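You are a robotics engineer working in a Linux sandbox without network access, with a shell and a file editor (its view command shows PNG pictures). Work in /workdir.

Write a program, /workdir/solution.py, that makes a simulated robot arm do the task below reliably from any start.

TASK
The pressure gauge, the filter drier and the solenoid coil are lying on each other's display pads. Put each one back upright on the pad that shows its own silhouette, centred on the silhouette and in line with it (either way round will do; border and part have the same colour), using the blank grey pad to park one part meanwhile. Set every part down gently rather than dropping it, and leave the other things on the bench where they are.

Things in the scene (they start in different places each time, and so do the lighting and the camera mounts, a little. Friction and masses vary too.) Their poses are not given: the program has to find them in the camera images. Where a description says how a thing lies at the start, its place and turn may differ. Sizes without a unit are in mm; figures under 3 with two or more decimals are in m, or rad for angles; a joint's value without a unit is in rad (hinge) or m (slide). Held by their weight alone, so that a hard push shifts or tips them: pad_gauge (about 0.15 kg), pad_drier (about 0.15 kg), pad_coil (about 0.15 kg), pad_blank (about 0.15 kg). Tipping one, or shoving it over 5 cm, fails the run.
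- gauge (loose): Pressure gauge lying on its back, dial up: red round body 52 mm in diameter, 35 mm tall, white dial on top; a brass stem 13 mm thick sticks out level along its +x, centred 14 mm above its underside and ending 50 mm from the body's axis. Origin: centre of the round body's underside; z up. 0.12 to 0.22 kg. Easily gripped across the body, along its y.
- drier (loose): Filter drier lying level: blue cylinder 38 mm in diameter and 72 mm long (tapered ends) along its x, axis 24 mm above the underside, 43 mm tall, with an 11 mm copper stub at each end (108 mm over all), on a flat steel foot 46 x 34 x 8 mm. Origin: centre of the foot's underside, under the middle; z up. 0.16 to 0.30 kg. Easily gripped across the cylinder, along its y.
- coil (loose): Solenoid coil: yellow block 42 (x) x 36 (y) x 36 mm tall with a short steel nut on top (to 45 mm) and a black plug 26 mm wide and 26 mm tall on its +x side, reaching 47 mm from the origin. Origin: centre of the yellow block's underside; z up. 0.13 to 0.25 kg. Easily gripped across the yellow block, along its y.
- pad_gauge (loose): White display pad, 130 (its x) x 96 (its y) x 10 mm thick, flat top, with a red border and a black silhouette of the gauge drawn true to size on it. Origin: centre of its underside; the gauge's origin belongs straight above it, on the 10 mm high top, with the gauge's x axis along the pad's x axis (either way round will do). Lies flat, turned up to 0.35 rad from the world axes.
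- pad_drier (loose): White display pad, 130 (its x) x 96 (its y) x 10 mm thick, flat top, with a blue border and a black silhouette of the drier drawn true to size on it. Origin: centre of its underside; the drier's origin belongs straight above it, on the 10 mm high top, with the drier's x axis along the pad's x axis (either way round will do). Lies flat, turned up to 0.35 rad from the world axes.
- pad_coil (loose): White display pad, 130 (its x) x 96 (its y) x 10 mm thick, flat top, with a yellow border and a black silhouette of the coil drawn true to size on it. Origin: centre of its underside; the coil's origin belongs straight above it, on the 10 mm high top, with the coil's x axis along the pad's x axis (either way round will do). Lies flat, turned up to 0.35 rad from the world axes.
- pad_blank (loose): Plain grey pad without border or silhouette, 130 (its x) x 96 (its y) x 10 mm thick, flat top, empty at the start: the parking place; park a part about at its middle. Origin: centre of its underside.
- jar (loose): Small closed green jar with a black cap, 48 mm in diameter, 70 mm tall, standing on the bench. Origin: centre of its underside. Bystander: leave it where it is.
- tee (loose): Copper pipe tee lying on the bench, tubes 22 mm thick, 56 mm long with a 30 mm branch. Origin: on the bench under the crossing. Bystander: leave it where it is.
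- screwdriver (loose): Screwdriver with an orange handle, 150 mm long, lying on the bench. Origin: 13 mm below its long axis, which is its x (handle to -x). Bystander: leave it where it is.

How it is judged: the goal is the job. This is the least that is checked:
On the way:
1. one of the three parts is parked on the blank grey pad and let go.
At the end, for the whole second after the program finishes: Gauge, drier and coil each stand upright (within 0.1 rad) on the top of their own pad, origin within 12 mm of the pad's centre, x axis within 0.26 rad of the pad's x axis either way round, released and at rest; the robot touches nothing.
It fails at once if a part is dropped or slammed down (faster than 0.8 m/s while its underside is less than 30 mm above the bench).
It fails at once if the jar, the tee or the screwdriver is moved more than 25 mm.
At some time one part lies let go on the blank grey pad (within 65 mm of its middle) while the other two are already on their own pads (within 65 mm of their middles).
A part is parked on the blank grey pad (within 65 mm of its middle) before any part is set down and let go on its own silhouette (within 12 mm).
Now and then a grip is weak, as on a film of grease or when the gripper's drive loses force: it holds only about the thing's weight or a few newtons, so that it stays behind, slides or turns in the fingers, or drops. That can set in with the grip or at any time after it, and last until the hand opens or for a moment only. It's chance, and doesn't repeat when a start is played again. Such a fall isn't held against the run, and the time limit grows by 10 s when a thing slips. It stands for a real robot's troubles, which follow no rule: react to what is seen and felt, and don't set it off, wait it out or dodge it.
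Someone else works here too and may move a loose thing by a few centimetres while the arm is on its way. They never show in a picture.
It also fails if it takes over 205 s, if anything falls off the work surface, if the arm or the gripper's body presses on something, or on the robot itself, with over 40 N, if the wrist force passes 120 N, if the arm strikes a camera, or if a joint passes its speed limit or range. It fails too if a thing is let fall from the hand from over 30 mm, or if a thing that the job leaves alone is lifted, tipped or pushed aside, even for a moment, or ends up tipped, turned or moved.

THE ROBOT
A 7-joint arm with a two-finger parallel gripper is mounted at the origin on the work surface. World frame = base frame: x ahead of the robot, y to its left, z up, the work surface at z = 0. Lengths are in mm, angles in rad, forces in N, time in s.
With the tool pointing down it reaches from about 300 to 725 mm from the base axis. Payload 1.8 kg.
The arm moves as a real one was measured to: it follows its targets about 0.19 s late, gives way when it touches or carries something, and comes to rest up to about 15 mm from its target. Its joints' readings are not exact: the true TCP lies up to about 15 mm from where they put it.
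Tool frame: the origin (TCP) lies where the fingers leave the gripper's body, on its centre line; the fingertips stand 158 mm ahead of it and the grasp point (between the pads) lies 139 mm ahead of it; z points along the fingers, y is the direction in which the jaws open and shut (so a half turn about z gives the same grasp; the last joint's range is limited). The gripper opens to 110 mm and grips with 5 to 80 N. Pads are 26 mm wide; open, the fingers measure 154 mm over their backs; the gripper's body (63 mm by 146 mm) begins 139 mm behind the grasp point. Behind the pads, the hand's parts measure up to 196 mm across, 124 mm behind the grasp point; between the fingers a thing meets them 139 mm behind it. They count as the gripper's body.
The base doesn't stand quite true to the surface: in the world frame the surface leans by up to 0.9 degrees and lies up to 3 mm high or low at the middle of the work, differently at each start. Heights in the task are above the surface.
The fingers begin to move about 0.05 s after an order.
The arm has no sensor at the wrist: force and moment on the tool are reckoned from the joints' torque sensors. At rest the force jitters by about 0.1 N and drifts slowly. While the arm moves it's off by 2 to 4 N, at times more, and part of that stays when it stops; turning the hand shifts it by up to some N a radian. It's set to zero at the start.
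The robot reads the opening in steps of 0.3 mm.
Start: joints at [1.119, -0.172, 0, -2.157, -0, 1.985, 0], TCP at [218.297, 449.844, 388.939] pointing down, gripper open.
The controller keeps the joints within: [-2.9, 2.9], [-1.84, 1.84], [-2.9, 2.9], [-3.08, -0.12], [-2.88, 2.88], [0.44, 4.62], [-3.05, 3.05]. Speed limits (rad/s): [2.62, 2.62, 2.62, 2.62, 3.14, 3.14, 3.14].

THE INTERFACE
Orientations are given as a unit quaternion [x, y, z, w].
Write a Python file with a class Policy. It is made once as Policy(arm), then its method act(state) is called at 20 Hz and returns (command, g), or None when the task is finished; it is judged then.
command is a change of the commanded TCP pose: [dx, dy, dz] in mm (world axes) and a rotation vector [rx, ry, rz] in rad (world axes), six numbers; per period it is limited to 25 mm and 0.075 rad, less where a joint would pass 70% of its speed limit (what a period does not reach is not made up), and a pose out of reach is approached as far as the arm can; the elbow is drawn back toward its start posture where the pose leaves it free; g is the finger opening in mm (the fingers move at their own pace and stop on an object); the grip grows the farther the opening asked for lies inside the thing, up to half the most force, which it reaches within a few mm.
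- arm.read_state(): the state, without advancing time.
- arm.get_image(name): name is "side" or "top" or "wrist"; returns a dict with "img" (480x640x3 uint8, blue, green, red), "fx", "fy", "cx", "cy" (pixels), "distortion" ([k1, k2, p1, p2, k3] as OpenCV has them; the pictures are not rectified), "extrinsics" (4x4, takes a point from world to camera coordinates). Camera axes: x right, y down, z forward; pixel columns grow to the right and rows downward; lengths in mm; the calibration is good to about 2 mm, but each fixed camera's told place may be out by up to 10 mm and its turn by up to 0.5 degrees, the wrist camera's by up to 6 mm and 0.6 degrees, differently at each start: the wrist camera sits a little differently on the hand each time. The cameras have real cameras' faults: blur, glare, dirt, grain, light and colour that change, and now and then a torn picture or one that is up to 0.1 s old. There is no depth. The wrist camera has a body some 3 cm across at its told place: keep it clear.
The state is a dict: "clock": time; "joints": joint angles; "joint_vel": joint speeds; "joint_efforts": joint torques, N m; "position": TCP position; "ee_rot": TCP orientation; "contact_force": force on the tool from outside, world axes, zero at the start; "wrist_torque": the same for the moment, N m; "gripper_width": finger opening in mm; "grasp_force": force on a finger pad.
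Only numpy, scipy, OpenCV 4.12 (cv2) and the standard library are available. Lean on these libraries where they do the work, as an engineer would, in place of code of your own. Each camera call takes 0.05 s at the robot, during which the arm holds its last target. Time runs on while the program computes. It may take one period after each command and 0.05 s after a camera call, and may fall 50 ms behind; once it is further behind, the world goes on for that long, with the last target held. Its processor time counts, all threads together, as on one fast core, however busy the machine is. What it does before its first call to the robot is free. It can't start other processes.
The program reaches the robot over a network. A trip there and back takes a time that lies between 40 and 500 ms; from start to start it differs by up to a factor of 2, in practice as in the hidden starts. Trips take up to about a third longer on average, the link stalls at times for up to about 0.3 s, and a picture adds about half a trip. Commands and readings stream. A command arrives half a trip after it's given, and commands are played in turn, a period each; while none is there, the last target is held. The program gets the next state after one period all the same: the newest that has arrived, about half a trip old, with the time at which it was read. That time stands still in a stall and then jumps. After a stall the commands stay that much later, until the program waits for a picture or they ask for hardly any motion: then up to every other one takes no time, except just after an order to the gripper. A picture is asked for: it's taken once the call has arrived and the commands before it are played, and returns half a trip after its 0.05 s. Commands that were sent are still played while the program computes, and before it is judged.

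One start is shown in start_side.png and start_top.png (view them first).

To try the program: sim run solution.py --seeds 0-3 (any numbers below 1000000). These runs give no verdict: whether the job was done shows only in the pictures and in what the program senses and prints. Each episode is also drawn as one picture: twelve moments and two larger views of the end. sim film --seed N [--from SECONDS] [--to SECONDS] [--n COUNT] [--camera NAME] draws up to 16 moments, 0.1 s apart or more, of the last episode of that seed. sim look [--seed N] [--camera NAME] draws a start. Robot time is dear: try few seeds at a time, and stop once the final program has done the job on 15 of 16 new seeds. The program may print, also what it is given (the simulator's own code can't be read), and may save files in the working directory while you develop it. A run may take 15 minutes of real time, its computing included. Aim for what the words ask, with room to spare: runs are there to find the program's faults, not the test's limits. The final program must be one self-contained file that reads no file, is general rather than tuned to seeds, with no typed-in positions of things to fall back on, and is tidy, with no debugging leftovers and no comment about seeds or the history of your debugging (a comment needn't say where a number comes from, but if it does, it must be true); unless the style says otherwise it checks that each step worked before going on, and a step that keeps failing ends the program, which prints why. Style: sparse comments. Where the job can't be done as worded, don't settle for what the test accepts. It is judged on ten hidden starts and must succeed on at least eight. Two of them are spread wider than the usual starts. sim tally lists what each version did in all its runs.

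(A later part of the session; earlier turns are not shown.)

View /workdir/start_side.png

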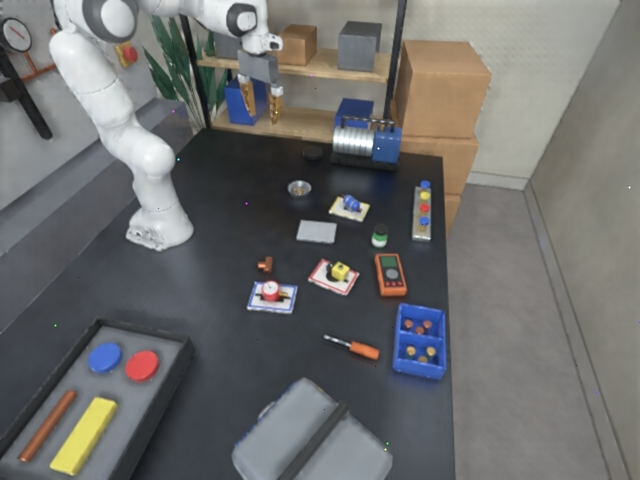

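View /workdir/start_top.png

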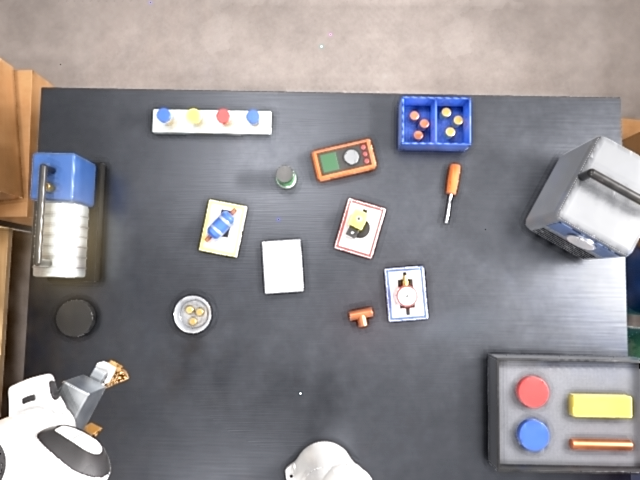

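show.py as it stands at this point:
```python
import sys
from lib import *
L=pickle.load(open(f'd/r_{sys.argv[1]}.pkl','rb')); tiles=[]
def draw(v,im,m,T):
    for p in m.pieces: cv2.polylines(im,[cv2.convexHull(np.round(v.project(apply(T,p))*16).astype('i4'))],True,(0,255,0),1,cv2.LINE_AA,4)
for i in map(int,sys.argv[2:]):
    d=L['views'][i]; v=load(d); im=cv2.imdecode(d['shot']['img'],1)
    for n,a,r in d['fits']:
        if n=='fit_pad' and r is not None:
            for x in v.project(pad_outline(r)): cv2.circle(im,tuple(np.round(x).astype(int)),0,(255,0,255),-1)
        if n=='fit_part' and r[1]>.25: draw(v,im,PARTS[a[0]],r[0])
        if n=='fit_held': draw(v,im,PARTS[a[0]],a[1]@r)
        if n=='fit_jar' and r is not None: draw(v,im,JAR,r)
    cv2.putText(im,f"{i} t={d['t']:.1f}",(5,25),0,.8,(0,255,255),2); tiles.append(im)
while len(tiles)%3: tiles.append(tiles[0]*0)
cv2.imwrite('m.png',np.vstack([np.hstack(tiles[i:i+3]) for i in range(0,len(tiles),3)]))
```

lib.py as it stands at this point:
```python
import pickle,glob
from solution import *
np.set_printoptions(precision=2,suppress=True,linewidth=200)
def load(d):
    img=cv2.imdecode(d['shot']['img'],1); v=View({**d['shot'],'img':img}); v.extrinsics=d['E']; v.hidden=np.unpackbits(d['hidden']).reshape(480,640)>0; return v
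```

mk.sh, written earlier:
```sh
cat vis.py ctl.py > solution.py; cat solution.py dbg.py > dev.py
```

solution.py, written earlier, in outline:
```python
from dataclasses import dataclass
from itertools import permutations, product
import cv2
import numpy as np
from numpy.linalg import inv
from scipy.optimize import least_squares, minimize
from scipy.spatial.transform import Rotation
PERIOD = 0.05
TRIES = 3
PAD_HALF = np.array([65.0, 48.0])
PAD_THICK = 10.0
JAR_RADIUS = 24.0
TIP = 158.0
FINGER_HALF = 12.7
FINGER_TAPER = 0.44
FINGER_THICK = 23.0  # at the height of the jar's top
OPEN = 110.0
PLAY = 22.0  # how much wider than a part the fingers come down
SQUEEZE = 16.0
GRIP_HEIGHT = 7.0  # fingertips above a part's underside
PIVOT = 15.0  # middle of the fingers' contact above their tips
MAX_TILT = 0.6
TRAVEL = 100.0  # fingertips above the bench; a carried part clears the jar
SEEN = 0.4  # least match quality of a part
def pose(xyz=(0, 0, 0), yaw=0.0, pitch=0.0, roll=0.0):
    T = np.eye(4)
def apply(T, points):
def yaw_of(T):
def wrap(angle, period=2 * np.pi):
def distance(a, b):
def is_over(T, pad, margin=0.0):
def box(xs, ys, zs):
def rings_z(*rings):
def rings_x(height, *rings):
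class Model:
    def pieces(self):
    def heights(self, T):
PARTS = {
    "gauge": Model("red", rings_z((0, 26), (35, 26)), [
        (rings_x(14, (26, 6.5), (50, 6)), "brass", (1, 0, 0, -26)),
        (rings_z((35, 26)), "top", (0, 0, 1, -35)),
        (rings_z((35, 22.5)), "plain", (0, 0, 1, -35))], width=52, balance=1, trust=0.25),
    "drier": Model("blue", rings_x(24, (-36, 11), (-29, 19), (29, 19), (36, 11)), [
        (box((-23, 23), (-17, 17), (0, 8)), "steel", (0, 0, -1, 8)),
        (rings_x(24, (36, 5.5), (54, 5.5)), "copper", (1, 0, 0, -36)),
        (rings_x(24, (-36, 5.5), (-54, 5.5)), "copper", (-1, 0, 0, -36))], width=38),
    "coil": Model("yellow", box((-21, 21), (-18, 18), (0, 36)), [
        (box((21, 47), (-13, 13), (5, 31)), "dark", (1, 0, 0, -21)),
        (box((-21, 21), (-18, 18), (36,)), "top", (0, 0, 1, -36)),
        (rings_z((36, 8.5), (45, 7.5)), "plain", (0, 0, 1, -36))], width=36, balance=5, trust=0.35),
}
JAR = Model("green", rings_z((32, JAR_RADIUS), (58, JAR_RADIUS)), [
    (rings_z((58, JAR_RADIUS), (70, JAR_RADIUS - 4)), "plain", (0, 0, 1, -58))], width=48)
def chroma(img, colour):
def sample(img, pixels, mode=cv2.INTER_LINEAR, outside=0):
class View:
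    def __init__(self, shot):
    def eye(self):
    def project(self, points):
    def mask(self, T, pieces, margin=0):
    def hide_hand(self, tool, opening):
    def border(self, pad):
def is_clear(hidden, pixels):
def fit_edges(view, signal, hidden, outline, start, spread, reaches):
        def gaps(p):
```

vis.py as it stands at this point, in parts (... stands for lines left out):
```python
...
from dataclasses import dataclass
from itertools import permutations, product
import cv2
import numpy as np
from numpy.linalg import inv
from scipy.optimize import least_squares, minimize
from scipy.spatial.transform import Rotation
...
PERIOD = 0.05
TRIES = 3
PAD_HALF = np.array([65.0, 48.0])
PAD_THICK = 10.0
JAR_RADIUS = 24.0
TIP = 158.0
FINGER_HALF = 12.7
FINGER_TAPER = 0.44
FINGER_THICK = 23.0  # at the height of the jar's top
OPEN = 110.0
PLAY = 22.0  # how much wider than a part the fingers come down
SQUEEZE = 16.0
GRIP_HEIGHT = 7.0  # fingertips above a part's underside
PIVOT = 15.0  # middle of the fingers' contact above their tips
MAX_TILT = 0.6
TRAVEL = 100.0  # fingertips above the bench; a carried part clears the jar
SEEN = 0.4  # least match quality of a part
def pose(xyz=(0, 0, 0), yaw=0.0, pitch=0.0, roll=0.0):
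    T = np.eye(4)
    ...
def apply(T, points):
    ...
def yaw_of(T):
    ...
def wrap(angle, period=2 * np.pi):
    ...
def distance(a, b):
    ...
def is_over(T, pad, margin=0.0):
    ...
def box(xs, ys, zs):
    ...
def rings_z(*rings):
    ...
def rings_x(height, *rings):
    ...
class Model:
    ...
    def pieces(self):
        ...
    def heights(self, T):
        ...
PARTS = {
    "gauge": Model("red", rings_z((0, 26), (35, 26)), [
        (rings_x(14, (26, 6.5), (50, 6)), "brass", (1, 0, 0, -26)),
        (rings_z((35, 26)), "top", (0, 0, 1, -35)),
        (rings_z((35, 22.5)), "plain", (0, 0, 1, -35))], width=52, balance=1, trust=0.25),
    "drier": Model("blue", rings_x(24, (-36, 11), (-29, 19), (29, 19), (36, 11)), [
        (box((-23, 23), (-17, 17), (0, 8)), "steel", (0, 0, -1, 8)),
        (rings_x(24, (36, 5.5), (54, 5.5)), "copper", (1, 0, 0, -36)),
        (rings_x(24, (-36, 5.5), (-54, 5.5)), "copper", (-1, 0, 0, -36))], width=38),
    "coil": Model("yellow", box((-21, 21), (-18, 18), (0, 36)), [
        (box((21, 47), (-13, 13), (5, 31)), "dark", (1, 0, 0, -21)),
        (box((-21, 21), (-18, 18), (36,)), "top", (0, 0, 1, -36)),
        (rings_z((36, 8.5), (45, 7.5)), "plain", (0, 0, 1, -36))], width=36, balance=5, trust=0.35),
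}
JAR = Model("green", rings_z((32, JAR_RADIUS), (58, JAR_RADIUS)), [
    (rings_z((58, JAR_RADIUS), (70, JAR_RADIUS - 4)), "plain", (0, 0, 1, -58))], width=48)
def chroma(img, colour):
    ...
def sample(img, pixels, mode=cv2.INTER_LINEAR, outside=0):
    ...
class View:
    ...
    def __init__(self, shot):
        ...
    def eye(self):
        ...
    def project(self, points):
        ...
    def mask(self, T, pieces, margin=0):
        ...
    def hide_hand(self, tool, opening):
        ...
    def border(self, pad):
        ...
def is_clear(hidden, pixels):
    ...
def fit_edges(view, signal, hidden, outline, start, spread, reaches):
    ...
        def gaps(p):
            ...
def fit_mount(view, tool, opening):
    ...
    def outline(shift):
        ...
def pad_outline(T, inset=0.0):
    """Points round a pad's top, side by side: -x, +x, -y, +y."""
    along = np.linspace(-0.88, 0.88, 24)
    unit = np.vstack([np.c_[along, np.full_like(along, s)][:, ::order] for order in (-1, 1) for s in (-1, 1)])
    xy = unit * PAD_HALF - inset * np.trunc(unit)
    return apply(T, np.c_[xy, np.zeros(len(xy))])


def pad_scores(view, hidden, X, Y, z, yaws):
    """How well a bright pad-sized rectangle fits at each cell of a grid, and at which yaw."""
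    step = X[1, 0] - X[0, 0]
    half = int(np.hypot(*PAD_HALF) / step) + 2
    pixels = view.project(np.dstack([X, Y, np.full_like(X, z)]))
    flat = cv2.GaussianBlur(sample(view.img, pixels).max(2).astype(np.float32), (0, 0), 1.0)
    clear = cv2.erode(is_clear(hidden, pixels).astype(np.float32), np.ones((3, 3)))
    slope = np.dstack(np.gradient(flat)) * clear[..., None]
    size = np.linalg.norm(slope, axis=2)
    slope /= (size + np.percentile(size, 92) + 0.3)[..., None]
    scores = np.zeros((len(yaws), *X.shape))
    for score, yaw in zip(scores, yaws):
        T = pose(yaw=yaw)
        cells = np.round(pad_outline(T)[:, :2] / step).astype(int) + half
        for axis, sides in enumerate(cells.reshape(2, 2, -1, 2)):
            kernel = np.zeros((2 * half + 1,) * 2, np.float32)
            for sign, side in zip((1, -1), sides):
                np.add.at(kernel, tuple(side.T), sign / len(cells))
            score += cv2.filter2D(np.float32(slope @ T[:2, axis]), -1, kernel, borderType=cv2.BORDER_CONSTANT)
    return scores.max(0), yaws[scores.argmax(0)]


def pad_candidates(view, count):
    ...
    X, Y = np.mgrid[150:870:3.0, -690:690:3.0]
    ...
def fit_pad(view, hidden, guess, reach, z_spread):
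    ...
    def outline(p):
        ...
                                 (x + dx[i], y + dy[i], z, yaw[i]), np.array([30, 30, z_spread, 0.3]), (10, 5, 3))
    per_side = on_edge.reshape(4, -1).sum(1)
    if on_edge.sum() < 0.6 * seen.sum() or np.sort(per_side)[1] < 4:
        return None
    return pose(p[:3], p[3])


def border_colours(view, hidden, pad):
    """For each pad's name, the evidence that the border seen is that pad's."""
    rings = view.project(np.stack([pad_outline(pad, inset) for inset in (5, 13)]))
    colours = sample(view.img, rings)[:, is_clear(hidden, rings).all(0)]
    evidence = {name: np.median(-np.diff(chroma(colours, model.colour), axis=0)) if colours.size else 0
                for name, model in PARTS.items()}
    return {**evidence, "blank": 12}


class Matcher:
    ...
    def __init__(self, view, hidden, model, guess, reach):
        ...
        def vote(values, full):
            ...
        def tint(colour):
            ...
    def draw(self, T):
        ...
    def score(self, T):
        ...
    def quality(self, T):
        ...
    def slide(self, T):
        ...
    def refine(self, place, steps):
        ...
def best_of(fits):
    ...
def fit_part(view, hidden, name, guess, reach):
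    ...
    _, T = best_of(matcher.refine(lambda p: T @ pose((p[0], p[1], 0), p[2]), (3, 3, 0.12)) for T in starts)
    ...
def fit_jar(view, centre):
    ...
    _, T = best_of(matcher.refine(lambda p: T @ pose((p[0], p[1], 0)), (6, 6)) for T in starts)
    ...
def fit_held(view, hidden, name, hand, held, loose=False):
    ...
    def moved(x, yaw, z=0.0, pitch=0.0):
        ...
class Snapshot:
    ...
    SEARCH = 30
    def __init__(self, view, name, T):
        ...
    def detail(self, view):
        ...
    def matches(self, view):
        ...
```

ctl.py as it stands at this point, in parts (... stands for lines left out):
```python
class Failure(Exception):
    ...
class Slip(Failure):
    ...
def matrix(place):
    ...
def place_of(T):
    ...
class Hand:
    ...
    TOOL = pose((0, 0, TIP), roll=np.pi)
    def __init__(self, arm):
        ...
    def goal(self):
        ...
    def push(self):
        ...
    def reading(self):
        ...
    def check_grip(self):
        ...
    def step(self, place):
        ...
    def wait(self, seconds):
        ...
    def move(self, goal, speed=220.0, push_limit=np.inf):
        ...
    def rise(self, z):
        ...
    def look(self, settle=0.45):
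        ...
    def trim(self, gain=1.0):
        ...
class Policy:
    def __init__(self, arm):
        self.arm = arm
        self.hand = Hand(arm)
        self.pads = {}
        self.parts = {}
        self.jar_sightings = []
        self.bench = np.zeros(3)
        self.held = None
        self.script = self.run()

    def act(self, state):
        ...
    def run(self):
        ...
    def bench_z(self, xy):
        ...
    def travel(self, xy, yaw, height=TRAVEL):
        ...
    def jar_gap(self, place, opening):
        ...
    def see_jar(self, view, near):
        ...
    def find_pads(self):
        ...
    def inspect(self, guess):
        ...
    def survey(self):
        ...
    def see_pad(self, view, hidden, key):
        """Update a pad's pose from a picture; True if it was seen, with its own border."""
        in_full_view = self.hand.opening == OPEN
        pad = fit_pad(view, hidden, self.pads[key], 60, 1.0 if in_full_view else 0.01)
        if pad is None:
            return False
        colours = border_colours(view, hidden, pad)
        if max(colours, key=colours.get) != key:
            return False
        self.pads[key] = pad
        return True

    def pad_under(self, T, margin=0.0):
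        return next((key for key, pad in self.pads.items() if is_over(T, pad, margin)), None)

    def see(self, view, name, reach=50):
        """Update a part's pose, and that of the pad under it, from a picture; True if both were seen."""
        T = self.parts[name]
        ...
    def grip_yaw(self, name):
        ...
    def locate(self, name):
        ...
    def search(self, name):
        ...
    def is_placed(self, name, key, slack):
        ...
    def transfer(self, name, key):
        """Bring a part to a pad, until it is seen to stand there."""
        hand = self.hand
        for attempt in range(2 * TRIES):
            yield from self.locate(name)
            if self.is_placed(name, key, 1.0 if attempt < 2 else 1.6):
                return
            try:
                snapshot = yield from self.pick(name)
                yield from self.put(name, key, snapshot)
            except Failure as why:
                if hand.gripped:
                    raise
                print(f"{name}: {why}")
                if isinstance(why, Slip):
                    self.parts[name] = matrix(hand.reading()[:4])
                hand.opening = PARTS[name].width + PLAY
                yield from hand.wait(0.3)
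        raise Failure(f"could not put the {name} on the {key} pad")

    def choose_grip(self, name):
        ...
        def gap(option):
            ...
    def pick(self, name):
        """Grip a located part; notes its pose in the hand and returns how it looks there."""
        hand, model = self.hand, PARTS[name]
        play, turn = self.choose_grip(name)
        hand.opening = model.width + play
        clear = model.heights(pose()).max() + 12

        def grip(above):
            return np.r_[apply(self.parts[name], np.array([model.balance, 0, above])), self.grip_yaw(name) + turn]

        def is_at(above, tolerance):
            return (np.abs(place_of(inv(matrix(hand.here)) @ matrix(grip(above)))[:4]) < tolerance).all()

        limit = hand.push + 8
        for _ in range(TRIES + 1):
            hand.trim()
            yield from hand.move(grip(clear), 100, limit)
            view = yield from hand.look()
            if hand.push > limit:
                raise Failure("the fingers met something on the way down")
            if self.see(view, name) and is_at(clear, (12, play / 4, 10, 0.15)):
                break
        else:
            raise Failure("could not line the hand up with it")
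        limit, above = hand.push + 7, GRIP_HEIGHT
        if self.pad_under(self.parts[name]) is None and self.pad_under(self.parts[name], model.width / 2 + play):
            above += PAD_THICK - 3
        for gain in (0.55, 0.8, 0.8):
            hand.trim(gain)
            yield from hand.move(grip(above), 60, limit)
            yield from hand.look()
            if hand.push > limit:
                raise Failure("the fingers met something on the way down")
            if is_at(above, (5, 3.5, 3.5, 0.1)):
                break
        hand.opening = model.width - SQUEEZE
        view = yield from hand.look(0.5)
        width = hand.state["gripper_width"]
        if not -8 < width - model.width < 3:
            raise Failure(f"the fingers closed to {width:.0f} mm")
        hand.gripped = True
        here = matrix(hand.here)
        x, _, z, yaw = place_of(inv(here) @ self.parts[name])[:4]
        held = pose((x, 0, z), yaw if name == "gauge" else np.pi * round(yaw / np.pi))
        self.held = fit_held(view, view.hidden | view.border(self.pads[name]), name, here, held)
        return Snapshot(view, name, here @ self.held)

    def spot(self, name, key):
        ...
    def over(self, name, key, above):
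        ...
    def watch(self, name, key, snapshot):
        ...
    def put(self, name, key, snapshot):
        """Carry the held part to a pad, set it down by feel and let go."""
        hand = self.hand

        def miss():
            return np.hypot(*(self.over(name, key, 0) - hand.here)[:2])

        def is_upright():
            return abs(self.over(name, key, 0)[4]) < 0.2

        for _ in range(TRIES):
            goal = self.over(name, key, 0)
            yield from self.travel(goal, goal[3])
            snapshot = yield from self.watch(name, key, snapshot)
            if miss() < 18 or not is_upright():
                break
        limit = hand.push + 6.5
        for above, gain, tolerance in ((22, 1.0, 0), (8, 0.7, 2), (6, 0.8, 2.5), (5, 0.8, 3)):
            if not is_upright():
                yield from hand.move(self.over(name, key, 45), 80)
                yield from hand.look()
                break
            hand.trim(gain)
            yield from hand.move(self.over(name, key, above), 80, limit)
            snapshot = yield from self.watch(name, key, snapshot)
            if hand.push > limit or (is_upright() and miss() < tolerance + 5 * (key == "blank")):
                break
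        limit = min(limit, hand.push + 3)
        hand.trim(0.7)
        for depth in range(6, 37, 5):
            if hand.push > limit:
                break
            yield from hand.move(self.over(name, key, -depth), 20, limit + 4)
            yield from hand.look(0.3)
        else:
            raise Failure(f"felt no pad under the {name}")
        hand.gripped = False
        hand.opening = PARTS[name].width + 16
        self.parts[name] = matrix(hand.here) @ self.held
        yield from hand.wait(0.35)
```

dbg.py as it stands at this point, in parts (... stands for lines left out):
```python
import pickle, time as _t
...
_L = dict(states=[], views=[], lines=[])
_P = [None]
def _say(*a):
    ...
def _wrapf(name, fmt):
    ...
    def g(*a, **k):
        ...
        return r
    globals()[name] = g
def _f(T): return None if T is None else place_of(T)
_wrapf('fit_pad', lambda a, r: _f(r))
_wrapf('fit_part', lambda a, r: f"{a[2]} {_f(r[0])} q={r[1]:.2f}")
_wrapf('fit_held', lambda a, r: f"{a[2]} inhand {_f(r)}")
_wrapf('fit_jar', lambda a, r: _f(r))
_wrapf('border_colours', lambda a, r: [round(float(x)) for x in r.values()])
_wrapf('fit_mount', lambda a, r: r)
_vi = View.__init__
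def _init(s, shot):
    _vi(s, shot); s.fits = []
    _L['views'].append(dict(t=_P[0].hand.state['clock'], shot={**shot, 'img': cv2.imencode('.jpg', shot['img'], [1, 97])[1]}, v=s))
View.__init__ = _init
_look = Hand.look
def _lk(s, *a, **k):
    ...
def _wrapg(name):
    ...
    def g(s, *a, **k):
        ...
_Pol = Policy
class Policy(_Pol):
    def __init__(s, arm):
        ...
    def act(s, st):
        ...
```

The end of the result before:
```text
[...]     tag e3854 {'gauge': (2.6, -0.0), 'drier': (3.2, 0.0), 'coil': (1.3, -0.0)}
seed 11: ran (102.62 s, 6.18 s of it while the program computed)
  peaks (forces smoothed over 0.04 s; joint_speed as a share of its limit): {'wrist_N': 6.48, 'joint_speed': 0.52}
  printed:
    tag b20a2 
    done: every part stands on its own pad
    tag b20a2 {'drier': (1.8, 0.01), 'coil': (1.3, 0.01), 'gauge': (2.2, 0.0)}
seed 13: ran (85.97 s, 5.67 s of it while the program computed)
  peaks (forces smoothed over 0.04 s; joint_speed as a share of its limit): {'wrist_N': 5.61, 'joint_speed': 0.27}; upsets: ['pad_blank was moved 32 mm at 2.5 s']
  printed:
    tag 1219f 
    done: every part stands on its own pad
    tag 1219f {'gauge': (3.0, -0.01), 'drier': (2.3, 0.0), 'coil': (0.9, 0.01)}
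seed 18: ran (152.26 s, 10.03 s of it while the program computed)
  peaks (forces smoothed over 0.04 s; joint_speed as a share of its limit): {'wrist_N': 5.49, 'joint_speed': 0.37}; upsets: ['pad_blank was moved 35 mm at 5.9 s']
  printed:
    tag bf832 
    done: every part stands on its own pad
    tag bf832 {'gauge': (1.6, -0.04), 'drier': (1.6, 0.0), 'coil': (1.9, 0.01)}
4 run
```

```bash
cd /workdir; grep -c "None" d/r_*.txt; grep -v "border_col" d/r_bf832.txt | cut -c1-140 | awk '$1>12' | head -170
```

```text
d/r_1219f.txt:2
d/r_b20a2.txt:4
d/r_bf832.txt:14
d/r_e3854.txt:4
 12.52     fit_mount [-4.73  1.69 -3.66]
 12.52   look 5 [ 441.29 -233.97  100.51    0.33    0.01    0.  ] err [-7.    3.09 -0.92 -0.02] F [0.04 0.64 0.18] w 109.9 0.0
 12.52     fit_pad [ 437.04 -243.15   10.89   -0.31    0.      0.  ]
 12.52     fit_part coil [ 448.98 -237.33   10.89   -2.81    0.      0.  ] q=0.93
 12.52 pick ['coil']
 14.04   look 6 [ 446.53 -243.07   67.02    0.34    0.01   -0.  ] err [ 2.27 -4.09 -0.87  0.01] F [-0.2  -0.08  1.16] w 57.9 0.0
 14.04     fit_pad [ 436.88 -242.3    10.89   -0.3     0.      0.  ]
 14.04     fit_part coil [ 448.79 -236.63   10.89   -2.8     0.      0.  ] q=0.90
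 15.98   look 7 [ 446.21 -239.95   18.65    0.34    0.     -0.  ] err [ 2.13 -1.65  0.75  0.  ] F [0.28 0.05 1.62] w 57.9 0.0
 16.95   look 8 [ 446.8  -239.8    18.59    0.34   -0.      0.  ] err [ 2.72 -1.49  0.7   0.  ] F [-0.72  0.01  4.14] w 34.0 40.0
 16.95     fit_held coil inhand [ 3.23  0.   -7.7   3.14  0.    0.  ]
 16.95 put ['coil', 'blank']
 20.21   look 9 [676.94 -20.32  98.35  -0.33   0.     0.02] err [-3.24  2.72 -6.56  0.01] F [ 2.8   1.2  -1.86] w 33.7 40.0
 20.21     fit_pad [682.58 -23.54  15.17  -0.34   0.     0.  ]
 21.99   look 10 [674.67 -21.99  44.55  -0.34   0.02  -0.01] err [-4.87  0.47 -0.32 -0.  ] F [ 2.4   0.86 -0.83] w 33.7 40.0
 21.99     fit_pad None
 23.41   look 11 [668.81 -23.4   58.69  -0.34   0.01  -0.01] err [ 7.27 -0.94 -1.18 -0.  ] F [ 3.56  0.41 -2.57] w 33.7 40.0
 23.41     fit_pad [681.87 -22.82  15.17  -0.34   0.     0.  ]
 24.82   look 12 [670.36 -22.67  32.3   -0.34   0.01  -0.01] err [-8.46 -0.92  1.43 -0.  ] F [ 2.37  0.16 -0.87] w 33.7 40.0
 24.82     fit_pad None
 26.23   look 13 [661.9  -23.4   45.39  -0.34   0.01  -0.01] err [ 1.08 -1.65 -0.48 -0.  ] F [ 3.76  0.74 -0.77] w 33.7 40.0
 26.23     fit_pad [681.85 -22.53  15.17  -0.34   0.     0.  ]
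 27.62   look 14 [665.44 -22.96  31.56  -0.34   0.    -0.01] err [-13.35  -1.5    2.69  -0.  ] F [ 2.29  0.4  -2.02] w 33.7 40.0
 27.62     fit_pad [681.72 -22.16  15.17  -0.34   0.     0.  ]
 28.98   look 15 [677.16 -22.76  29.19  -0.34  -0.01  -0.01] err [-1.51 -1.67  1.32 -0.  ] F [ 1.54 -0.12 -2.65] w 33.7 40.0
 28.98     fit_pad [681.48 -22.08  15.17  -0.34   0.     0.  ]
 30.52   look 16 [677.24 -22.57  22.75  -0.34  -0.    -0.01] err [-1.18 -1.56  5.88 -0.  ] F [ 2.24 -0.34  0.61] w 33.7 40.0
 30.86 locate ['coil']
 32.82     fit_mount [-4.54  1.67 -3.5 ]
 32.82   look 17 [681.92 -26.84 103.75  -0.35  -0.01  -0.01] err [ 1.64 -3.14 -1.16 -0.01] F [ 2.59  2.58 -0.25] w 109.9 0.0
 32.82     fit_pad [683.11 -23.74  14.16  -0.34   0.     0.  ]
 32.82     fit_part coil [680.83 -25.54  14.16   2.78   0.     0.  ] q=0.97
 32.82 PLACED ('coil', 'blank') [-1.54 -2.46  0.    3.13  0.    0.  ]
 32.82 transfer ['gauge', 'gauge']
 32.82 locate ['gauge']
 35.37     fit_mount [-4.32  1.9  -4.44]
 35.37   look 18 [625.27 275.   102.92   0.56  -0.01   0.01] err [-2.91  0.21 -2.04 -0.02] F [-0.05 -0.32  0.82] w 109.9 0.0
 35.37     fit_pad [641.67 277.81  15.5    0.04   0.     0.  ]
 35.37     fit_part gauge [628.03 275.22  15.5    0.53   0.     0.  ] q=0.72
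 35.37 pick ['gauge']
 37.03   look 19 [626.04 268.85  61.75   0.56   0.02  -0.01] err [-2.86 -6.87 -0.75  0.03] F [-0.77 -0.34  0.64] w 74.0 0.0
 37.03     fit_pad [641.08 278.28  15.5    0.04   0.     0.  ]
 37.03     fit_part gauge [627.23 275.39  15.5    0.5    0.     0.  ] q=0.62
 38.83   look 20 [631.12 274.77  22.89   0.52   0.01  -0.01] err [ 3.01 -1.11  0.39  0.02] F [1.04 0.28 1.15] w 74.0 0.0
 39.79   look 21 [631.16 275.04  22.74   0.52   0.01  -0.01] err [ 3.05 -0.84  0.24  0.01] F [0.71 0.37 3.29] w 47.9 40.0
 39.79     fit_held gauge inhand [-3.23 -0.   -7.27  0.04  0.    0.  ]
 39.79 put ['gauge', 'gauge']
 44.10   look 22 [ 436.6  -240.36   95.21   -0.35    0.02    0.  ] err [-3.32  3.   -6.09 -0.01] F [ 3.81 -0.24 -2.29] w 47.9 40.0
 44.10     fit_pad [ 436.57 -242.76   10.89   -0.3     0.      0.  ]
 45.85   look 23 [ 436.98 -246.87   41.02   -0.33    0.     -0.02] err [-2.64 -3.04  0.86  0.  ] F [ 2.51  0.81 -1.51] w 47.9 40.0
 45.85     fit_pad [ 436.77 -241.35   10.89   -0.3     0.      0.  ]
 47.23   look 24 [ 439.39 -243.16   28.36   -0.33   -0.     -0.  ] err [-0.43 -0.75  2.2   0.  ] F [ 3.41  0.52 -0.78] w 47.9 40.0
 47.23     fit_pad [ 436.71 -241.07   10.89   -0.3     0.      0.  ]
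 48.95   look 25 [ 440.49 -243.13   18.31   -0.34   -0.      0.  ] err [ 0.74 -0.99  6.15  0.  ] F [1.69 0.69 6.62] w 47.9 40.0
 49.30 locate ['gauge']
 51.33   look 26 [ 444.17 -241.03   99.52   -0.32   -0.01    0.01] err [ 6.7   1.05 -1.76 -0.02] F [ 3.82 -0.05  1.77] w 109.9 0.0
 51.33     fit_pad [ 436.84 -242.61   10.83   -0.3     0.      0.  ]
 51.33     fit_part gauge [ 437.3  -243.84   10.83   -0.32    0.      0.  ] q=0.74
 51.33 PLACED ('gauge', 'gauge') [ 0.81 -1.03  0.   -0.02  0.    0.  ]
 51.33 transfer ['drier', 'drier']
 51.33 locate ['drier']
 54.17   look 27 [556.44 127.57 101.31   0.    -0.01   0.02] err [-2.27  1.55 -2.4   0.  ] F [ 0.98 -0.01  0.4 ] w 109.9 0.0
 54.17     fit_pad [568.53 121.35  13.36   0.15   0.     0.  ]
 54.17     fit_part drier [558.23 126.61  13.36   0.     0.     0.  ] q=0.80
 54.17 pick ['drier']
 55.66   look 28 [552.05 124.83  68.27   0.01   0.02  -0.  ] err [-6.18 -1.78 -0.09  0.  ] F [ 0.5  -0.68 -0.12] w 60.1 0.0
 55.66     fit_pad [568.13 121.71  13.36   0.15   0.     0.  ]
 55.66     fit_part drier [558.18 127.27  13.36   3.14   0.     0.  ] q=0.84
 57.59   look 29 [560.4  126.94  21.71  -0.     0.01  -0.  ] err [ 2.22 -0.33  1.35  0.  ] F [ 1.6  -1.33  1.32] w 60.1 0.0
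 58.53   look 30 [560.71 126.35  21.54   0.     0.01  -0.01] err [ 2.53 -0.92  1.18  0.  ] F [ 1.44 -1.01  4.17] w 33.7 39.9
 58.53     fit_held drier inhand [-3.57 -0.   -8.19  3.14  0.    0.  ]
 58.53 put ['drier', 'drier']
 61.26   look 31 [640.37 278.18  96.82   0.05   0.     0.01] err [-4.28 -0.25 -8.36  0.01] F [ 0.83  1.08 -2.39] w 33.7 39.8
 61.26     fit_pad [641.3  278.21  15.5    0.04   0.     0.  ]
 62.97   look 32 [640.53 275.15  45.58   0.04   0.02  -0.01] err [-4.34 -3.2  -0.11  0.  ] F [ 1.49  0.7  -1.53] w 33.7 39.8
 62.97     fit_pad None
 64.41   look 33 [634.85 279.93  59.63   0.04   0.01  -0.01] err [ 7.98  1.59 -1.06  0.01] F [ 0.98  0.82 -1.91] w 33.7 39.8
 64.41     fit_pad [640.56 278.87  15.5    0.04   0.     0.  ]
 65.92   look 34 [637.78 272.9   32.48   0.04   0.01  -0.02] err [-6.36 -6.12  0.79 -0.01] F [ 0.42  0.74 -0.65] w 33.7 39.8
 65.92     fit_pad None
 67.38   look 35 [628.34 276.39  45.85   0.05   0.    -0.02] err [ 2.21 -2.63 -0.84  0.  ] F [ 2.94  2.15 -1.73] w 33.7 39.8
 67.38     fit_pad [640.36 279.15  15.5    0.04   0.     0.  ]
 68.83   look 36 [631.79 272.94  31.17   0.03   0.    -0.01] err [-12.14  -6.37   1.48  -0.01] F [ 2.46 -0.2  -2.91] w 33.7 39.8
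 68.83     fit_pad None
 70.25   look 37 [628.17 277.71  43.27   0.04  -0.01  -0.01] err [ 2.25 -1.59 -1.42 -0.01] F [ 2.38  0.74 -2.3 ] w 33.7 39.8
 70.25     fit_pad [640.34 279.3   15.5    0.04   0.     0.  ]
 71.63   look 38 [629.92 274.62  30.57   0.03   0.01  -0.01] err [-13.99  -4.83   1.88  -0.01] F [ 0.26  0.12 -2.75] w 33.7 39.8
 71.63     fit_pad None
 73.11   look 39 [626.82 278.3   42.18   0.03  -0.    -0.  ] err [ 0.91 -1.15 -1.51 -0.01] F [ 2.27  1.03 -3.5 ] w 33.7 39.8
 73.11     fit_pad [640.33 279.21  15.5    0.04   0.     0.  ]
 75.69   look 40 [629.81 276.43  23.74   0.03   0.    -0.01] err [-14.09  -2.94   6.05  -0.01] F [ 0.54  1.8  -0.9 ] w 33.7 39.8
 76.77   look 41 [629.82 276.44  23.63   0.03   0.    -0.01] err [-14.08  -2.93  10.94  -0.01] F [0.28 1.58 1.65] w 33.7 39.9
 77.12 locate ['drier']
 79.24   look 42 [631.96 274.25  99.24   0.03   0.01  -0.01] err [ 5.75 -2.03 -5.69  0.  ] F [ 3.88  0.83 -0.83] w 109.9 0.0
 79.24     fit_pad [641.4  278.14  15.42   0.04   0.     0.  ]
 79.24     fit_part drier [627.54 275.06  15.42   0.03   0.     0.  ] q=0.83
 79.24 pick ['drier']
 80.61   look 43 [623.45 271.37  72.3    0.03   0.    -0.01] err [-4.09 -3.7   1.87  0.  ] F [2.09 0.76 1.12] w 60.1 0.0
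 80.61     fit_pad [640.94 278.6   15.42   0.04   0.     0.  ]
 80.61     fit_part drier [627.29 275.45  15.42   0.03   0.     0.  ] q=0.81
 82.46   look 44 [622.88 272.32  25.47   0.03   0.    -0.  ] err [-4.4  -3.14  3.05  0.  ] F [1.18 1.19 2.03] w 60.1 0.0
 83.43   look 45 [622.91 273.03  25.52   0.03   0.    -0.  ] err [-4.38 -2.43  3.09  0.  ] F [1.02 0.89 1.69] w 33.5 39.9
 83.43     fit_held drier inhand [  3.63   0.   -10.09  -0.     0.    -0.  ]
 83.43 put ['drier', 'drier']
 85.41   look 46 [633.36 277.    97.89   0.03  -0.    -0.  ] err [-3.95 -1.46 -7.19 -0.01] F [ 0.55  1.02 -1.2 ] w 33.5 39.8
 85.41     fit_pad [641.42 278.26  15.42   0.05   0.     0.  ]
 87.11   look 47 [632.7  276.45  46.94   0.04   0.02  -0.01] err [-5.09 -1.65 -0.57 -0.  ] F [ 2.5   0.24 -2.83] w 33.5 39.8
 87.11     fit_pad None
 88.47   look 48 [628.81 278.55  60.57   0.05   0.01  -0.01] err [ 9.01  0.46 -1.94  0.  ] F [ 2.64  0.36 -3.01] w 33.5 39.8
 88.47     fit_pad [640.78 278.79  15.42   0.04   0.     0.  ]
 89.88   look 49 [628.53 277.03  34.5    0.04   0.01  -0.01] err [-8.63 -1.6   0.99  0.  ] F [ 1.79 -0.02 -1.39] w 33.5 39.8
 89.88     fit_pad None
 91.29   look 50 [620.55 277.41  47.62   0.05   0.01  -0.01] err [ 1.4  -1.22 -0.89  0.01] F [ 2.28  1.06 -2.04] w 33.5 39.8
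 91.29     fit_pad [640.44 279.1   15.42   0.04   0.     0.  ]
 92.67   look 51 [623.43 275.48  33.07   0.05   0.01  -0.01] err [-13.38  -3.47   1.56   0.  ] F [ 1.22  0.86 -1.68] w 33.5 39.8
 92.67     fit_pad None
 94.02   look 52 [620.6  278.43  45.02   0.05  -0.    -0.  ] err [ 1.78 -0.51 -1.49  0.01] F [ 2.6   1.25 -3.41] w 33.5 39.8
 94.02     fit_pad None
 95.38   look 53 [602.59 278.38  60.64   0.06  -0.    -0.  ] err [ 1.77 -0.57 -0.88  0.02] F [ 2.46  0.95 -1.65] w 33.5 39.8
 95.38     fit_pad [640.98 279.1   15.42   0.04   0.     0.  ]
 97.04   look 54 [624.45 274.06  31.74   0.04   0.    -0.01] err [-12.91  -4.88   1.23   0.  ] F [ 0.28  1.27 -1.17] w 33.5 39.8
 97.04     fit_pad None
 98.47   look 55 [621.11 278.2   43.77   0.05  -0.01  -0.  ] err [ 1.75 -0.74 -1.75  0.01] F [ 3.2   1.47 -1.68] w 33.5 39.8
 98.47     fit_pad None
 99.86   look 56 [602.95 278.97  59.6    0.05  -0.01  -0.  ] err [ 1.59  0.03 -0.91  0.01] F [ 1.97  1.53 -2.36] w 33.5 39.8
 99.86     fit_pad [640.97 279.11  15.42   0.04   0.     0.  ]
103.46   look 57 [622.88 275.78  25.59   0.03   0.01  -0.01] err [-14.47  -3.17   6.08  -0.01] F [ 0.   -0.04 -0.55] w 33.5 39.9
104.52   look 58 [622.86 275.75  25.43   0.03   0.01  -0.01] err [-14.49  -3.2   10.92  -0.01] F [-0.51 -0.27  1.96] w 33.5 39.9
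104.86 locate ['drier']
106.94   look 59 [632.93 277.35  98.37   0.03   0.    -0.  ] err [ 6.5   1.54 -6.57 -0.  ] F [2.71 0.79 1.53] w 109.9 0.0
106.94     fit_pad [641.4  278.23  15.9    0.04   0.     0.  ]
106.94     fit_part drier [627.91 274.49  15.9    0.04   0.     0.  ] q=0.81
106.94 pick ['drier']
108.34   look 60 [621.09 272.3   73.91   0.03   0.01  -0.01] err [-6.82 -2.18  3.01 -0.01] F [2.67 1.03 0.27] w 60.1 0.0
108.34     fit_pad [640.99 278.48  15.9    0.04   0.     0.  ]
108.34     fit_part drier [627.56 274.86  15.9   -3.1    0.     0.  ] q=0.81
110.28   look 61 [621.95 272.2   26.49   0.04   0.    -0.01] err [-5.61 -2.66  3.59 -0.  ] F [ 0.84 -0.19  1.51] w 60.1 0.0
111.63   look 62 [623.74 272.1   25.36   0.04  -0.    -0.  ] err [-3.82 -2.76  2.46 -0.  ] F [0.8  0.12 1.06] w 60.1 0.0
112.59   look 63 [623.94 272.33  25.36   0.04  -0.    -0.  ] err [-3.62 -2.53  2.46 -0.  ] F [1.01 0.73 1.34] w 33.5 39.9
112.59     fit_held drier inhand [ 3.15  0.   -9.45 -3.14  0.    0.  ]
112.59 put ['drier', 'drier']
114.56   look 64 [634.14 276.36  97.88   0.04  -0.    -0.  ] err [-3.7  -1.99 -7.21 -0.  ] F [ 2.76  0.85 -2.76] w 33.5 39.8
114.56     fit_pad [641.42 278.25  15.9    0.04   0.     0.  ]
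116.23   look 65 [633.52 276.12  46.8    0.04   0.02  -0.01] err [-4.76 -2.01 -0.56 -0.  ] F [ 0.84 -0.96 -3.08] w 33.5 39.8
116.23     fit_pad [640.54 278.85  15.9    0.04   0.     0.  ]
117.60   look 66 [639.76 278.93  35.43   0.04   0.01  -0.01] err [ 2.37  0.21  2.08 -0.  ] F [ 2.24 -0.37 -1.41] w 33.5 39.8
117.60     fit_pad [640.26 279.2   15.9    0.04   0.     0.  ]
118.81   look 67 [639.84 279.02  31.44   0.04   0.    -0.  ] err [ 2.73 -0.05  0.08 -0.01] F [ 2.23  0.61 -1.29] w 33.5 39.8
118.81     fit_pad [640.13 279.36  15.9    0.04   0.     0.  ]
120.00   look 68 [639.17 278.75  29.02   0.04  -0.    -0.  ] err [ 2.18 -0.49 -1.33 -0.  ] F [ 2.7   0.24 -1.68] w 33.5 39.8
120.00     fit_pad [640.01 279.39  15.9    0.04   0.     0.  ]
121.45   look 69 [638.22 278.36  25.64   0.04  -0.    -0.  ] err [ 1.36 -0.9   6.28 -0.  ] F [ 1.52 -0.19  1.94] w 33.5 39.9
121.79 locate ['drier']
123.76   look 70 [641.21 278.38 103.66   0.04  -0.01  -0.  ] err [-0.18 -0.1  -1.48 -0.  ] F [ 1.    1.44 -0.08] w 109.9 0.0
123.76     fit_pad [641.5  278.19  15.83   0.04   0.     0.  ]
123.76     fit_part drier [642.4  277.15  15.83  -3.09   0.     0.  ] q=0.81
123.76 PLACED ('drier', 'drier') [ 0.87 -1.07  0.   -3.13  0.    0.  ]
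123.76 transfer ['coil', 'coil']
123.76 locate ['coil']
126.26   look 71 [675.82 -29.97 101.15  -0.36   0.01  -0.02] err [-5.02 -4.43 -3.76 -0.  ] F [ 1.91 -1.88  0.5 ] w 109.9 0.0
126.26     fit_pad [682.88 -23.96  14.14  -0.34   0.     0.  ]
126.26     fit_part coil [680.55 -25.71  14.14   2.78   0.     0.  ] q=0.98
126.26 pick ['coil']
127.83   look 72 [677.75 -23.4   72.43  -0.36   0.    -0.  ] err [1.88 0.54 1.29 0.  ] F [2.32 0.13 2.05] w 57.9 0.0
127.83     fit_pad [682.53 -23.06  14.14  -0.34   0.     0.  ]
127.83     fit_part coil [680.2  -24.44  14.14   2.8    0.     0.  ] q=0.98
129.70   look 73 [676.42 -18.92  22.61  -0.35   0.     0.01] err [ 0.94  3.86  1.47 -0.01] F [ 1.42 -0.04  1.12] w 57.9 0.0
130.78   look 74 [676.66 -19.88  22.63  -0.34   0.     0.01] err [ 1.18  2.91  1.49 -0.01] F [1.41 0.87 0.65] w 57.9 0.0
131.73   look 75 [676.75 -20.02  22.58  -0.34   0.     0.01] err [ 1.27  2.76  1.43 -0.  ] F [0.97 1.02 1.6 ] w 33.7 40.0
131.73     fit_held coil inhand [ 3.6   0.   -8.39 -3.14  0.    0.  ]
```

```bash
cd /workdir; python3 show.py bf832 10 12 32 34 36 47; cat > t_p.py <<'E'
from lib import *
import solution
fe=solution.fit_edges
def g(*a):
    r=fe(*a); print('    ',r[0],r[1].reshape(4,-1).sum(1),r[2].reshape(4,-1).sum(1)); return r
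solution.fit_edges=g
L=pickle.load(open('d/r_bf832.pkl','rb'))
for i in (10,12,32,34,36,47):
    d=L['views'][i]; v=load(d); a=d['fits'][0][1]; name='coil' if i<20 else 'drier'
    held=[x[2] for dd in L['views'][:i] for x in dd['fits'] if x[0]=='fit_held'][-1]
    h=v.hidden|v.mask(matrix(d['here'])@held,PARTS[name].pieces,4); print(i)
    for z in (0.01,1.0): fit_pad(v,h,a[0],60,z)
E
python3 t_p.py
```

View /workdir/m.png

```text
10
     [717.62 -35.39  15.17  -0.34] [ 0 24 21 23] [ 0  1 15 16]
     [718.76 -35.74  15.06  -0.34] [ 0 24 21 23] [ 0  3 15 16]
12
     [681.81 -22.31  15.17  -0.34] [ 2 24 14 15] [ 1 23 14 15]
     [681.8  -22.31  15.41  -0.34] [ 2 24 14 15] [ 1 23 14 15]
32
     [640.24 278.93  15.5    0.04] [ 1 24 12 14] [ 1 24  5 14]
     [640.35 278.76  17.8    0.04] [ 1 24 12 14] [ 0 24 12 14]
34
     [640.05 279.28  15.5    0.04] [ 2 24 12 14] [ 2 24  3 14]
     [640.12 278.98  17.84   0.04] [ 2 24 12 14] [ 0 24 12 14]
36
     [640.2  279.35  15.5    0.05] [ 1 24 13 15] [ 1 24  3 15]
     [640.16 279.05  18.1    0.04] [ 0 24 13 15] [ 0 24 13 15]
47
     [640.34 278.93  15.42   0.04] [ 1 24 14 15] [ 1 24  4 15]
     [640.35 278.73  17.84   0.04] [ 1 24 14 15] [ 0 24 14 15]
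```

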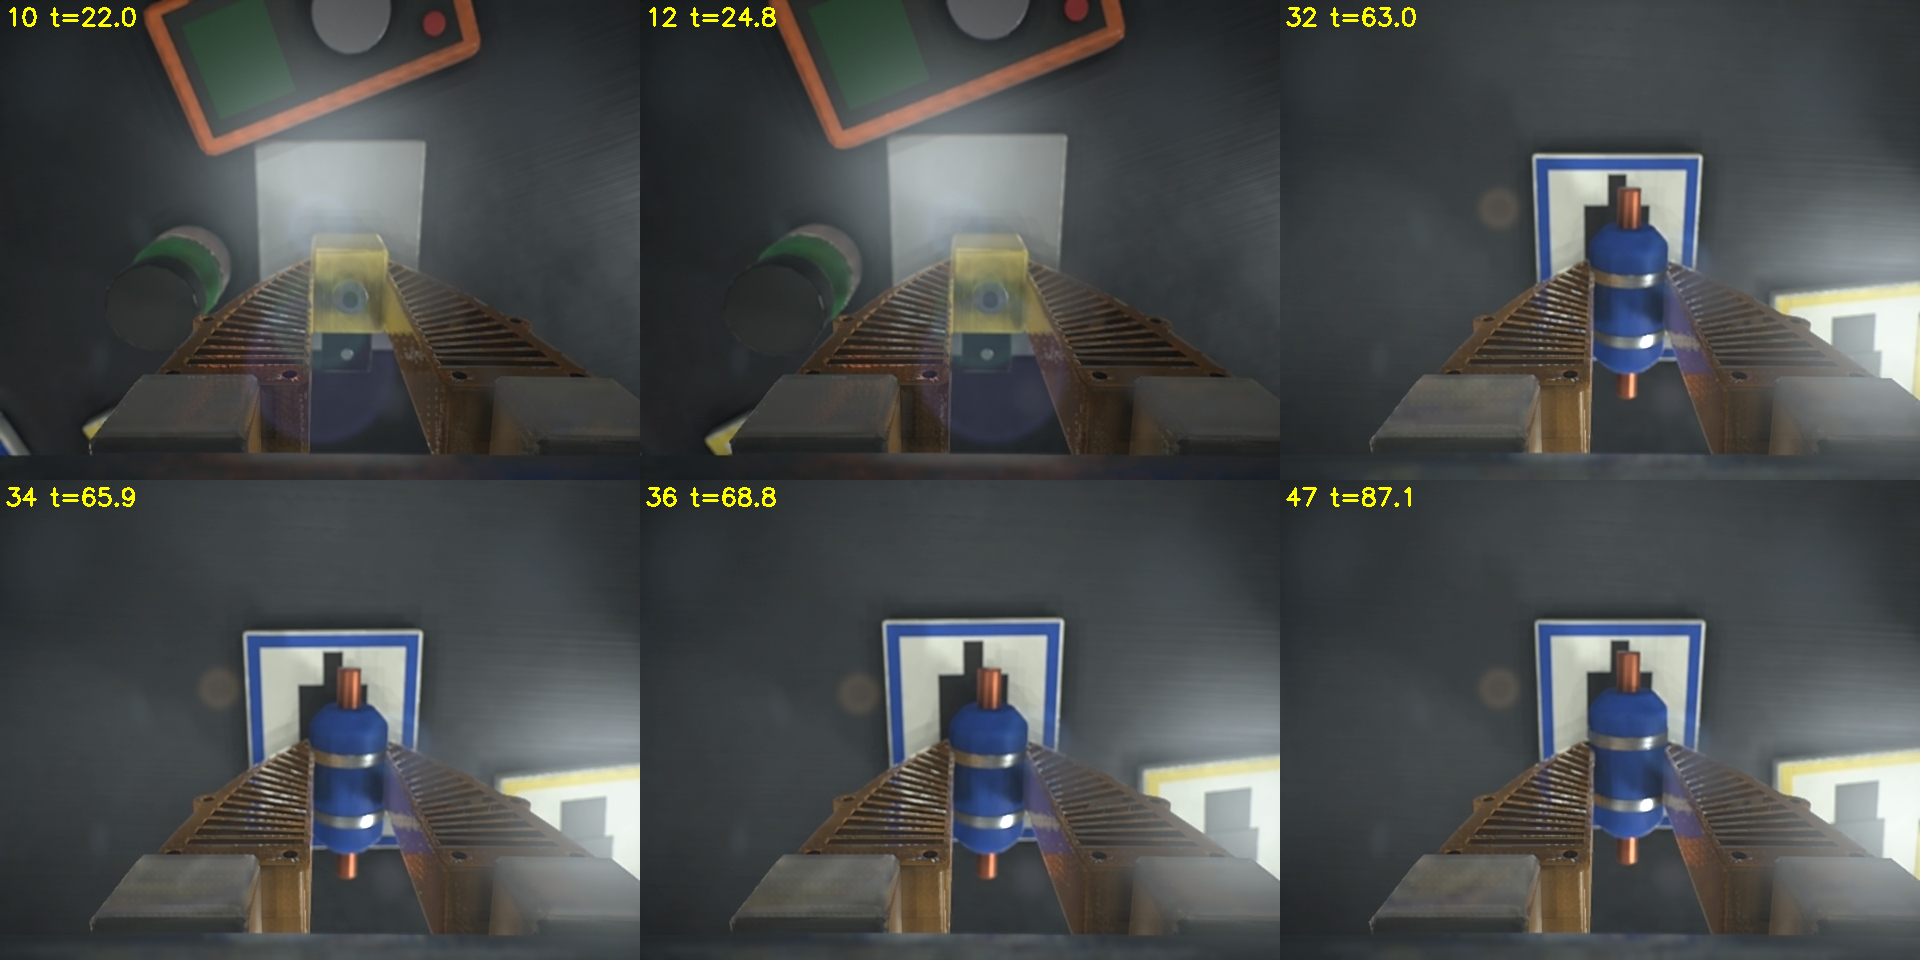

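```bash
cd /workdir; python3 - <<'E'
s=open('vis.py').read()
a=s.index("def pad_scores"); b=s.index("def border_colours")
t=s[a:b]
t=t.replace('''def pad_scores(view, hidden, X, Y, z, yaws):
    """How well a bright pad-sized rectangle fits at each cell of a grid, and at which yaw."""''','''def pad_peaks(view, hidden, X, Y, z, yaws, allowed, apart, count):
    """The allowed cells of a grid where a bright pad-sized rectangle fits best, as (score, pose)."""''')
t=t[:t.index("    return scores.max(0)")]+'''    best, peaks = np.where(allowed, scores.max(0), -1), []
    for _ in range(count):
        i, j = np.unravel_index(best.argmax(), best.shape)
        peaks.append((best[i, j], pose((X[i, j], Y[i, j], z), yaws[scores[:, i, j].argmax()])))
        best[np.hypot(X - X[i, j], Y - Y[i, j]) < apart] = -1
    return peaks


def pad_candidates(view, count):
    """The likeliest pads about the arm in a fixed camera's picture, as (score, pose)."""
    X, Y = np.mgrid[150:870:3.0, -690:690:3.0]
    return pad_peaks(view, view.hidden, X, Y, PAD_THICK, np.arange(-0.6, 0.61, 0.1), np.hypot(X, Y) < 790, 85, count)


def fit_pad(view, hidden, guess, reach, z_spread, key=None):
    """The pose of the top of a pad within reach of the guess, with the named pad's border if any; or None."""
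    x, y, z = guess[:3, 3]
    dx, dy = np.mgrid[-reach - 85:reach + 86:3.0, -reach - 85:reach + 86:3.0]
    yaws = yaw_of(guess) + np.arange(-0.4, 0.41, 0.08)
    peaks = pad_peaks(view, hidden, x + dx, y + dy, z, yaws, np.hypot(dx, dy) < reach, 7, 3)
    brightness = np.float32(view.img.max(2))

    def outline(p):
        return [pad_outline(pose(p[:3], p[3]), inset) for inset in (0, 1)]

    for start in [T for _, T in peaks] + [guess]:
        p, seen, on_edge = fit_edges(view, brightness, hidden, outline, (*start[:3, 3], yaw_of(start)),
                                     np.array([30, 30, z_spread, 0.3]), (10, 5, 3))
        if on_edge.sum() < 0.7 * seen.sum() or np.sort(on_edge.reshape(4, -1).sum(1))[1] < 5:
            continue
        pad = pose(p[:3], p[3])
        colours = border_colours(view, hidden, pad)
        if key in (None, max(colours, key=colours.get)):
            return pad
    return None


'''
s=s[:a]+t+s[b:]
open('vis.py','w').write(s)

s=open('ctl.py').read()
a=s.index("        in_full_view ="); b=s.index("    def pad_under")
s=s[:a]+'''        pad = fit_pad(view, hidden, self.pads[key], 60, 1.5, key)
        if pad is None:
            return False
        if self.hand.opening < OPEN:  # a half-hidden pad gives a poor height
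            pad[2, 3] = self.pads[key][2, 3]
        self.pads[key] = pad
        return True

'''+s[b:]
s=s.replace("        self.held = None\n","        self.held = self.snapshot = None\n")
s=s.replace('''                snapshot = yield from self.pick(name)
                yield from self.put(name, key, snapshot)''','''                yield from self.pick(name)
                yield from self.carry(name, key)
                yield from self.set_down(name, key)''')
s=s.replace("notes its pose in the hand and returns how it looks there.","notes its pose in the hand and how it looks there.")
s=s.replace("        return Snapshot(view, name, here @ self.held)","        self.snapshot = Snapshot(view, name, here @ self.held)")
a=s.index("    def watch")
s=s[:a]+'''    def watch(self, name, key):
        """Look at the held part and at the pad below it; True if the pad was seen."""
        view = yield from self.hand.look()
        here = matrix(self.hand.here)
        steady = self.snapshot.matches(view)
        carried = view.mask(here @ self.held, PARTS[name].pieces, 4 if steady else 12)
        pad_seen = self.see_pad(view, view.hidden | carried, key)
        if not steady:
            print(f"{name}: it has moved in the fingers")
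            hidden = view.hidden | view.border(self.pads[name])
            self.held = fit_held(view, hidden, name, here, self.held, loose=True)
            self.snapshot = Snapshot(view, name, here @ self.held)
        return pad_seen

    def carry(self, name, key):
        """Bring the held part over a pad, and see that the pad is there."""
        back = 0
        for _ in range(2 * TRIES):
            spot = self.spot(name, key)
            yield from self.travel(apply(spot, np.array([-back, 0, 0])), self.over(name, key, 0)[3])
            if not (yield from self.watch(name, key)):
                back += 20
            elif back == 0 and distance(self.spot(name, key), spot) < 12:
                return
            else:
                back = 0
        raise Failure(f"the {key} pad is not to be seen")

    def set_down(self, name, key):
        """Line the held part up just above its spot, lower it until the pad is felt, and let go."""
        hand = self.hand
        limit = hand.push + 6.5
        for above, gain, tolerance in ((22, 1.0, 0), (8, 0.7, 2), (6, 0.8, 2.5), (5, 0.8, 3)):
            if abs(self.over(name, key, 0)[4]) > 0.2:
                yield from hand.move(self.over(name, key, 30), 80)
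                yield from hand.look()
                limit = hand.push + 4
                break
            hand.trim(gain)
            yield from hand.move(self.over(name, key, above), 80, limit)
            yield from self.watch(name, key)
            miss = np.hypot(*(self.over(name, key, 0) - hand.here)[:2])
            if hand.push > limit or miss < tolerance + 5 * (key == "blank"):
                limit = min(limit, hand.push + 3)
                break
        hand.trim(0.7)
        for depth in range(6, 37, 5):
            if hand.push > limit:
                break
            yield from hand.move(self.over(name, key, -depth), 20, limit + 4)
            yield from hand.look(0.3)
        else:
            raise Failure(f"felt no pad under the {name}")
        hand.gripped = False
        hand.opening = PARTS[name].width + 16
        self.parts[name] = matrix(hand.here) @ self.held
        yield from hand.wait(0.35)
'''
s=s.replace('''                limit = min(limit, hand.push + 3)
                break
        hand.trim(0.7)''','''                break
        limit = min(limit, hand.push + 3)
        hand.trim(0.7)''').replace("limit = hand.push + 4\n","limit = np.inf\n")
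open('ctl.py','w').write(s)
s=open('dbg.py').read().replace("'put',","'carry',").replace("_wrapf('border_colours', lambda a, r: [round(float(x)) for x in r.values()])",""); open('dbg.py','w').write(s)
E
cat > drop.py <<'E'


# test only: lets go of each part once part-way through a carry
_carry = _Pol.carry
_done = set(); _rng = np.random.default_rng()
def _c(s, name, key):
    g = _carry(s, name, key)
    if name in _done:
        return (yield from g)
    _done.add(name); start = s.hand.goal; total = np.hypot(*(s.pads[key][:2, 3] - start[:2])); f = _rng.uniform(.1, .95); n = 0
    for cmd, o in g:
        if np.hypot(*(s.hand.goal - start)[:2]) > f * total and n < 5:
            if n == 0: print('LET GO', name, round(f, 2), s.hand.state['clock'])
            n += 1; o = PARTS[name].width + 3
        yield cmd, o
_Pol.carry = _c
E
echo 'cat dev.py drop.py > devdrop.py' >> mk.sh; sh mk.sh; sim run devdrop.py --seeds 18-21 | grep -v drawn
```

```text
seed 18: ran (66.58 s, 3.07 s of it while the program computed)
  peaks (forces smoothed over 0.04 s; joint_speed as a share of its limit): {'wrist_N': 19.36, 'joint_speed': 0.49}; upsets: ['pad_blank was moved 35 mm at 5.7 s']
  printed:
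    LET GO coil 0.38 18.5333
    coil: it slipped out of the fingers
    tag bf832 
    coil: the fingers closed to 39 mm
    coil: the fingers closed to 40 mm
    coil: the fingers closed to 40 mm
    coil: the fingers closed to 40 mm
    coil: it has moved in the fingers
    stopped: could not put the coil on the blank pad
    tag bf832 
seed 19: ran (123.94 s, 6.68 s of it while the program computed)
  peaks (forces smoothed over 0.04 s; joint_speed as a share of its limit): {'wrist_N': 4.42, 'joint_speed': 0.41}
  printed:
    LET GO coil 0.16 17.3833
    coil: it slipped out of the fingers
    tag 8c6d8 
    LET GO gauge 0.43 43.9833
    gauge: it slipped out of the fingers
    LET GO drier 0.69 75.2
    drier: it slipped out of the fingers
    done: every part stands on its own pad
    tag 8c6d8 {'gauge': (1.1, 0.0), 'drier': (0.9, 0.01), 'coil': (0.4, 0.0)}
seed 20: ran (133.53 s, 6.67 s of it while the program computed)
  peaks (forces smoothed over 0.04 s; joint_speed as a share of its limit): {'wrist_N': 5.95, 'joint_speed': 0.45}; upsets: ['pad_blank was moved 26 mm at 9.2 s']
  printed:
    LET GO gauge 0.15 18.8167
    gauge: it slipped out of the fingers
    tag 7f361 
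    LET GO drier 0.3 46.1833
    drier: it slipped out of the fingers
    coil: it slipped out of the fingers
    done: every part stands on its own pad
    tag 7f361 {'drier': (3.9, -0.0), 'coil': (1.1, 0.03), 'gauge': (0.8, -0.02)}
seed 21: ran (76.75 s, 3.48 s of it while the program computed)
  peaks (forces smoothed over 0.04 s; joint_speed as a share of its limit): {'wrist_N': 3.54, 'joint_speed': 0.39}
  printed:
    LET GO coil 0.87 19.6083
    coil: it slipped out of the fingers
    tag d613e 
    LET GO gauge 0.86 49.125
    gauge: it slipped out of the fingers
    stopped: the gauge is nowhere to be seen
    tag d613e 
4 run
```

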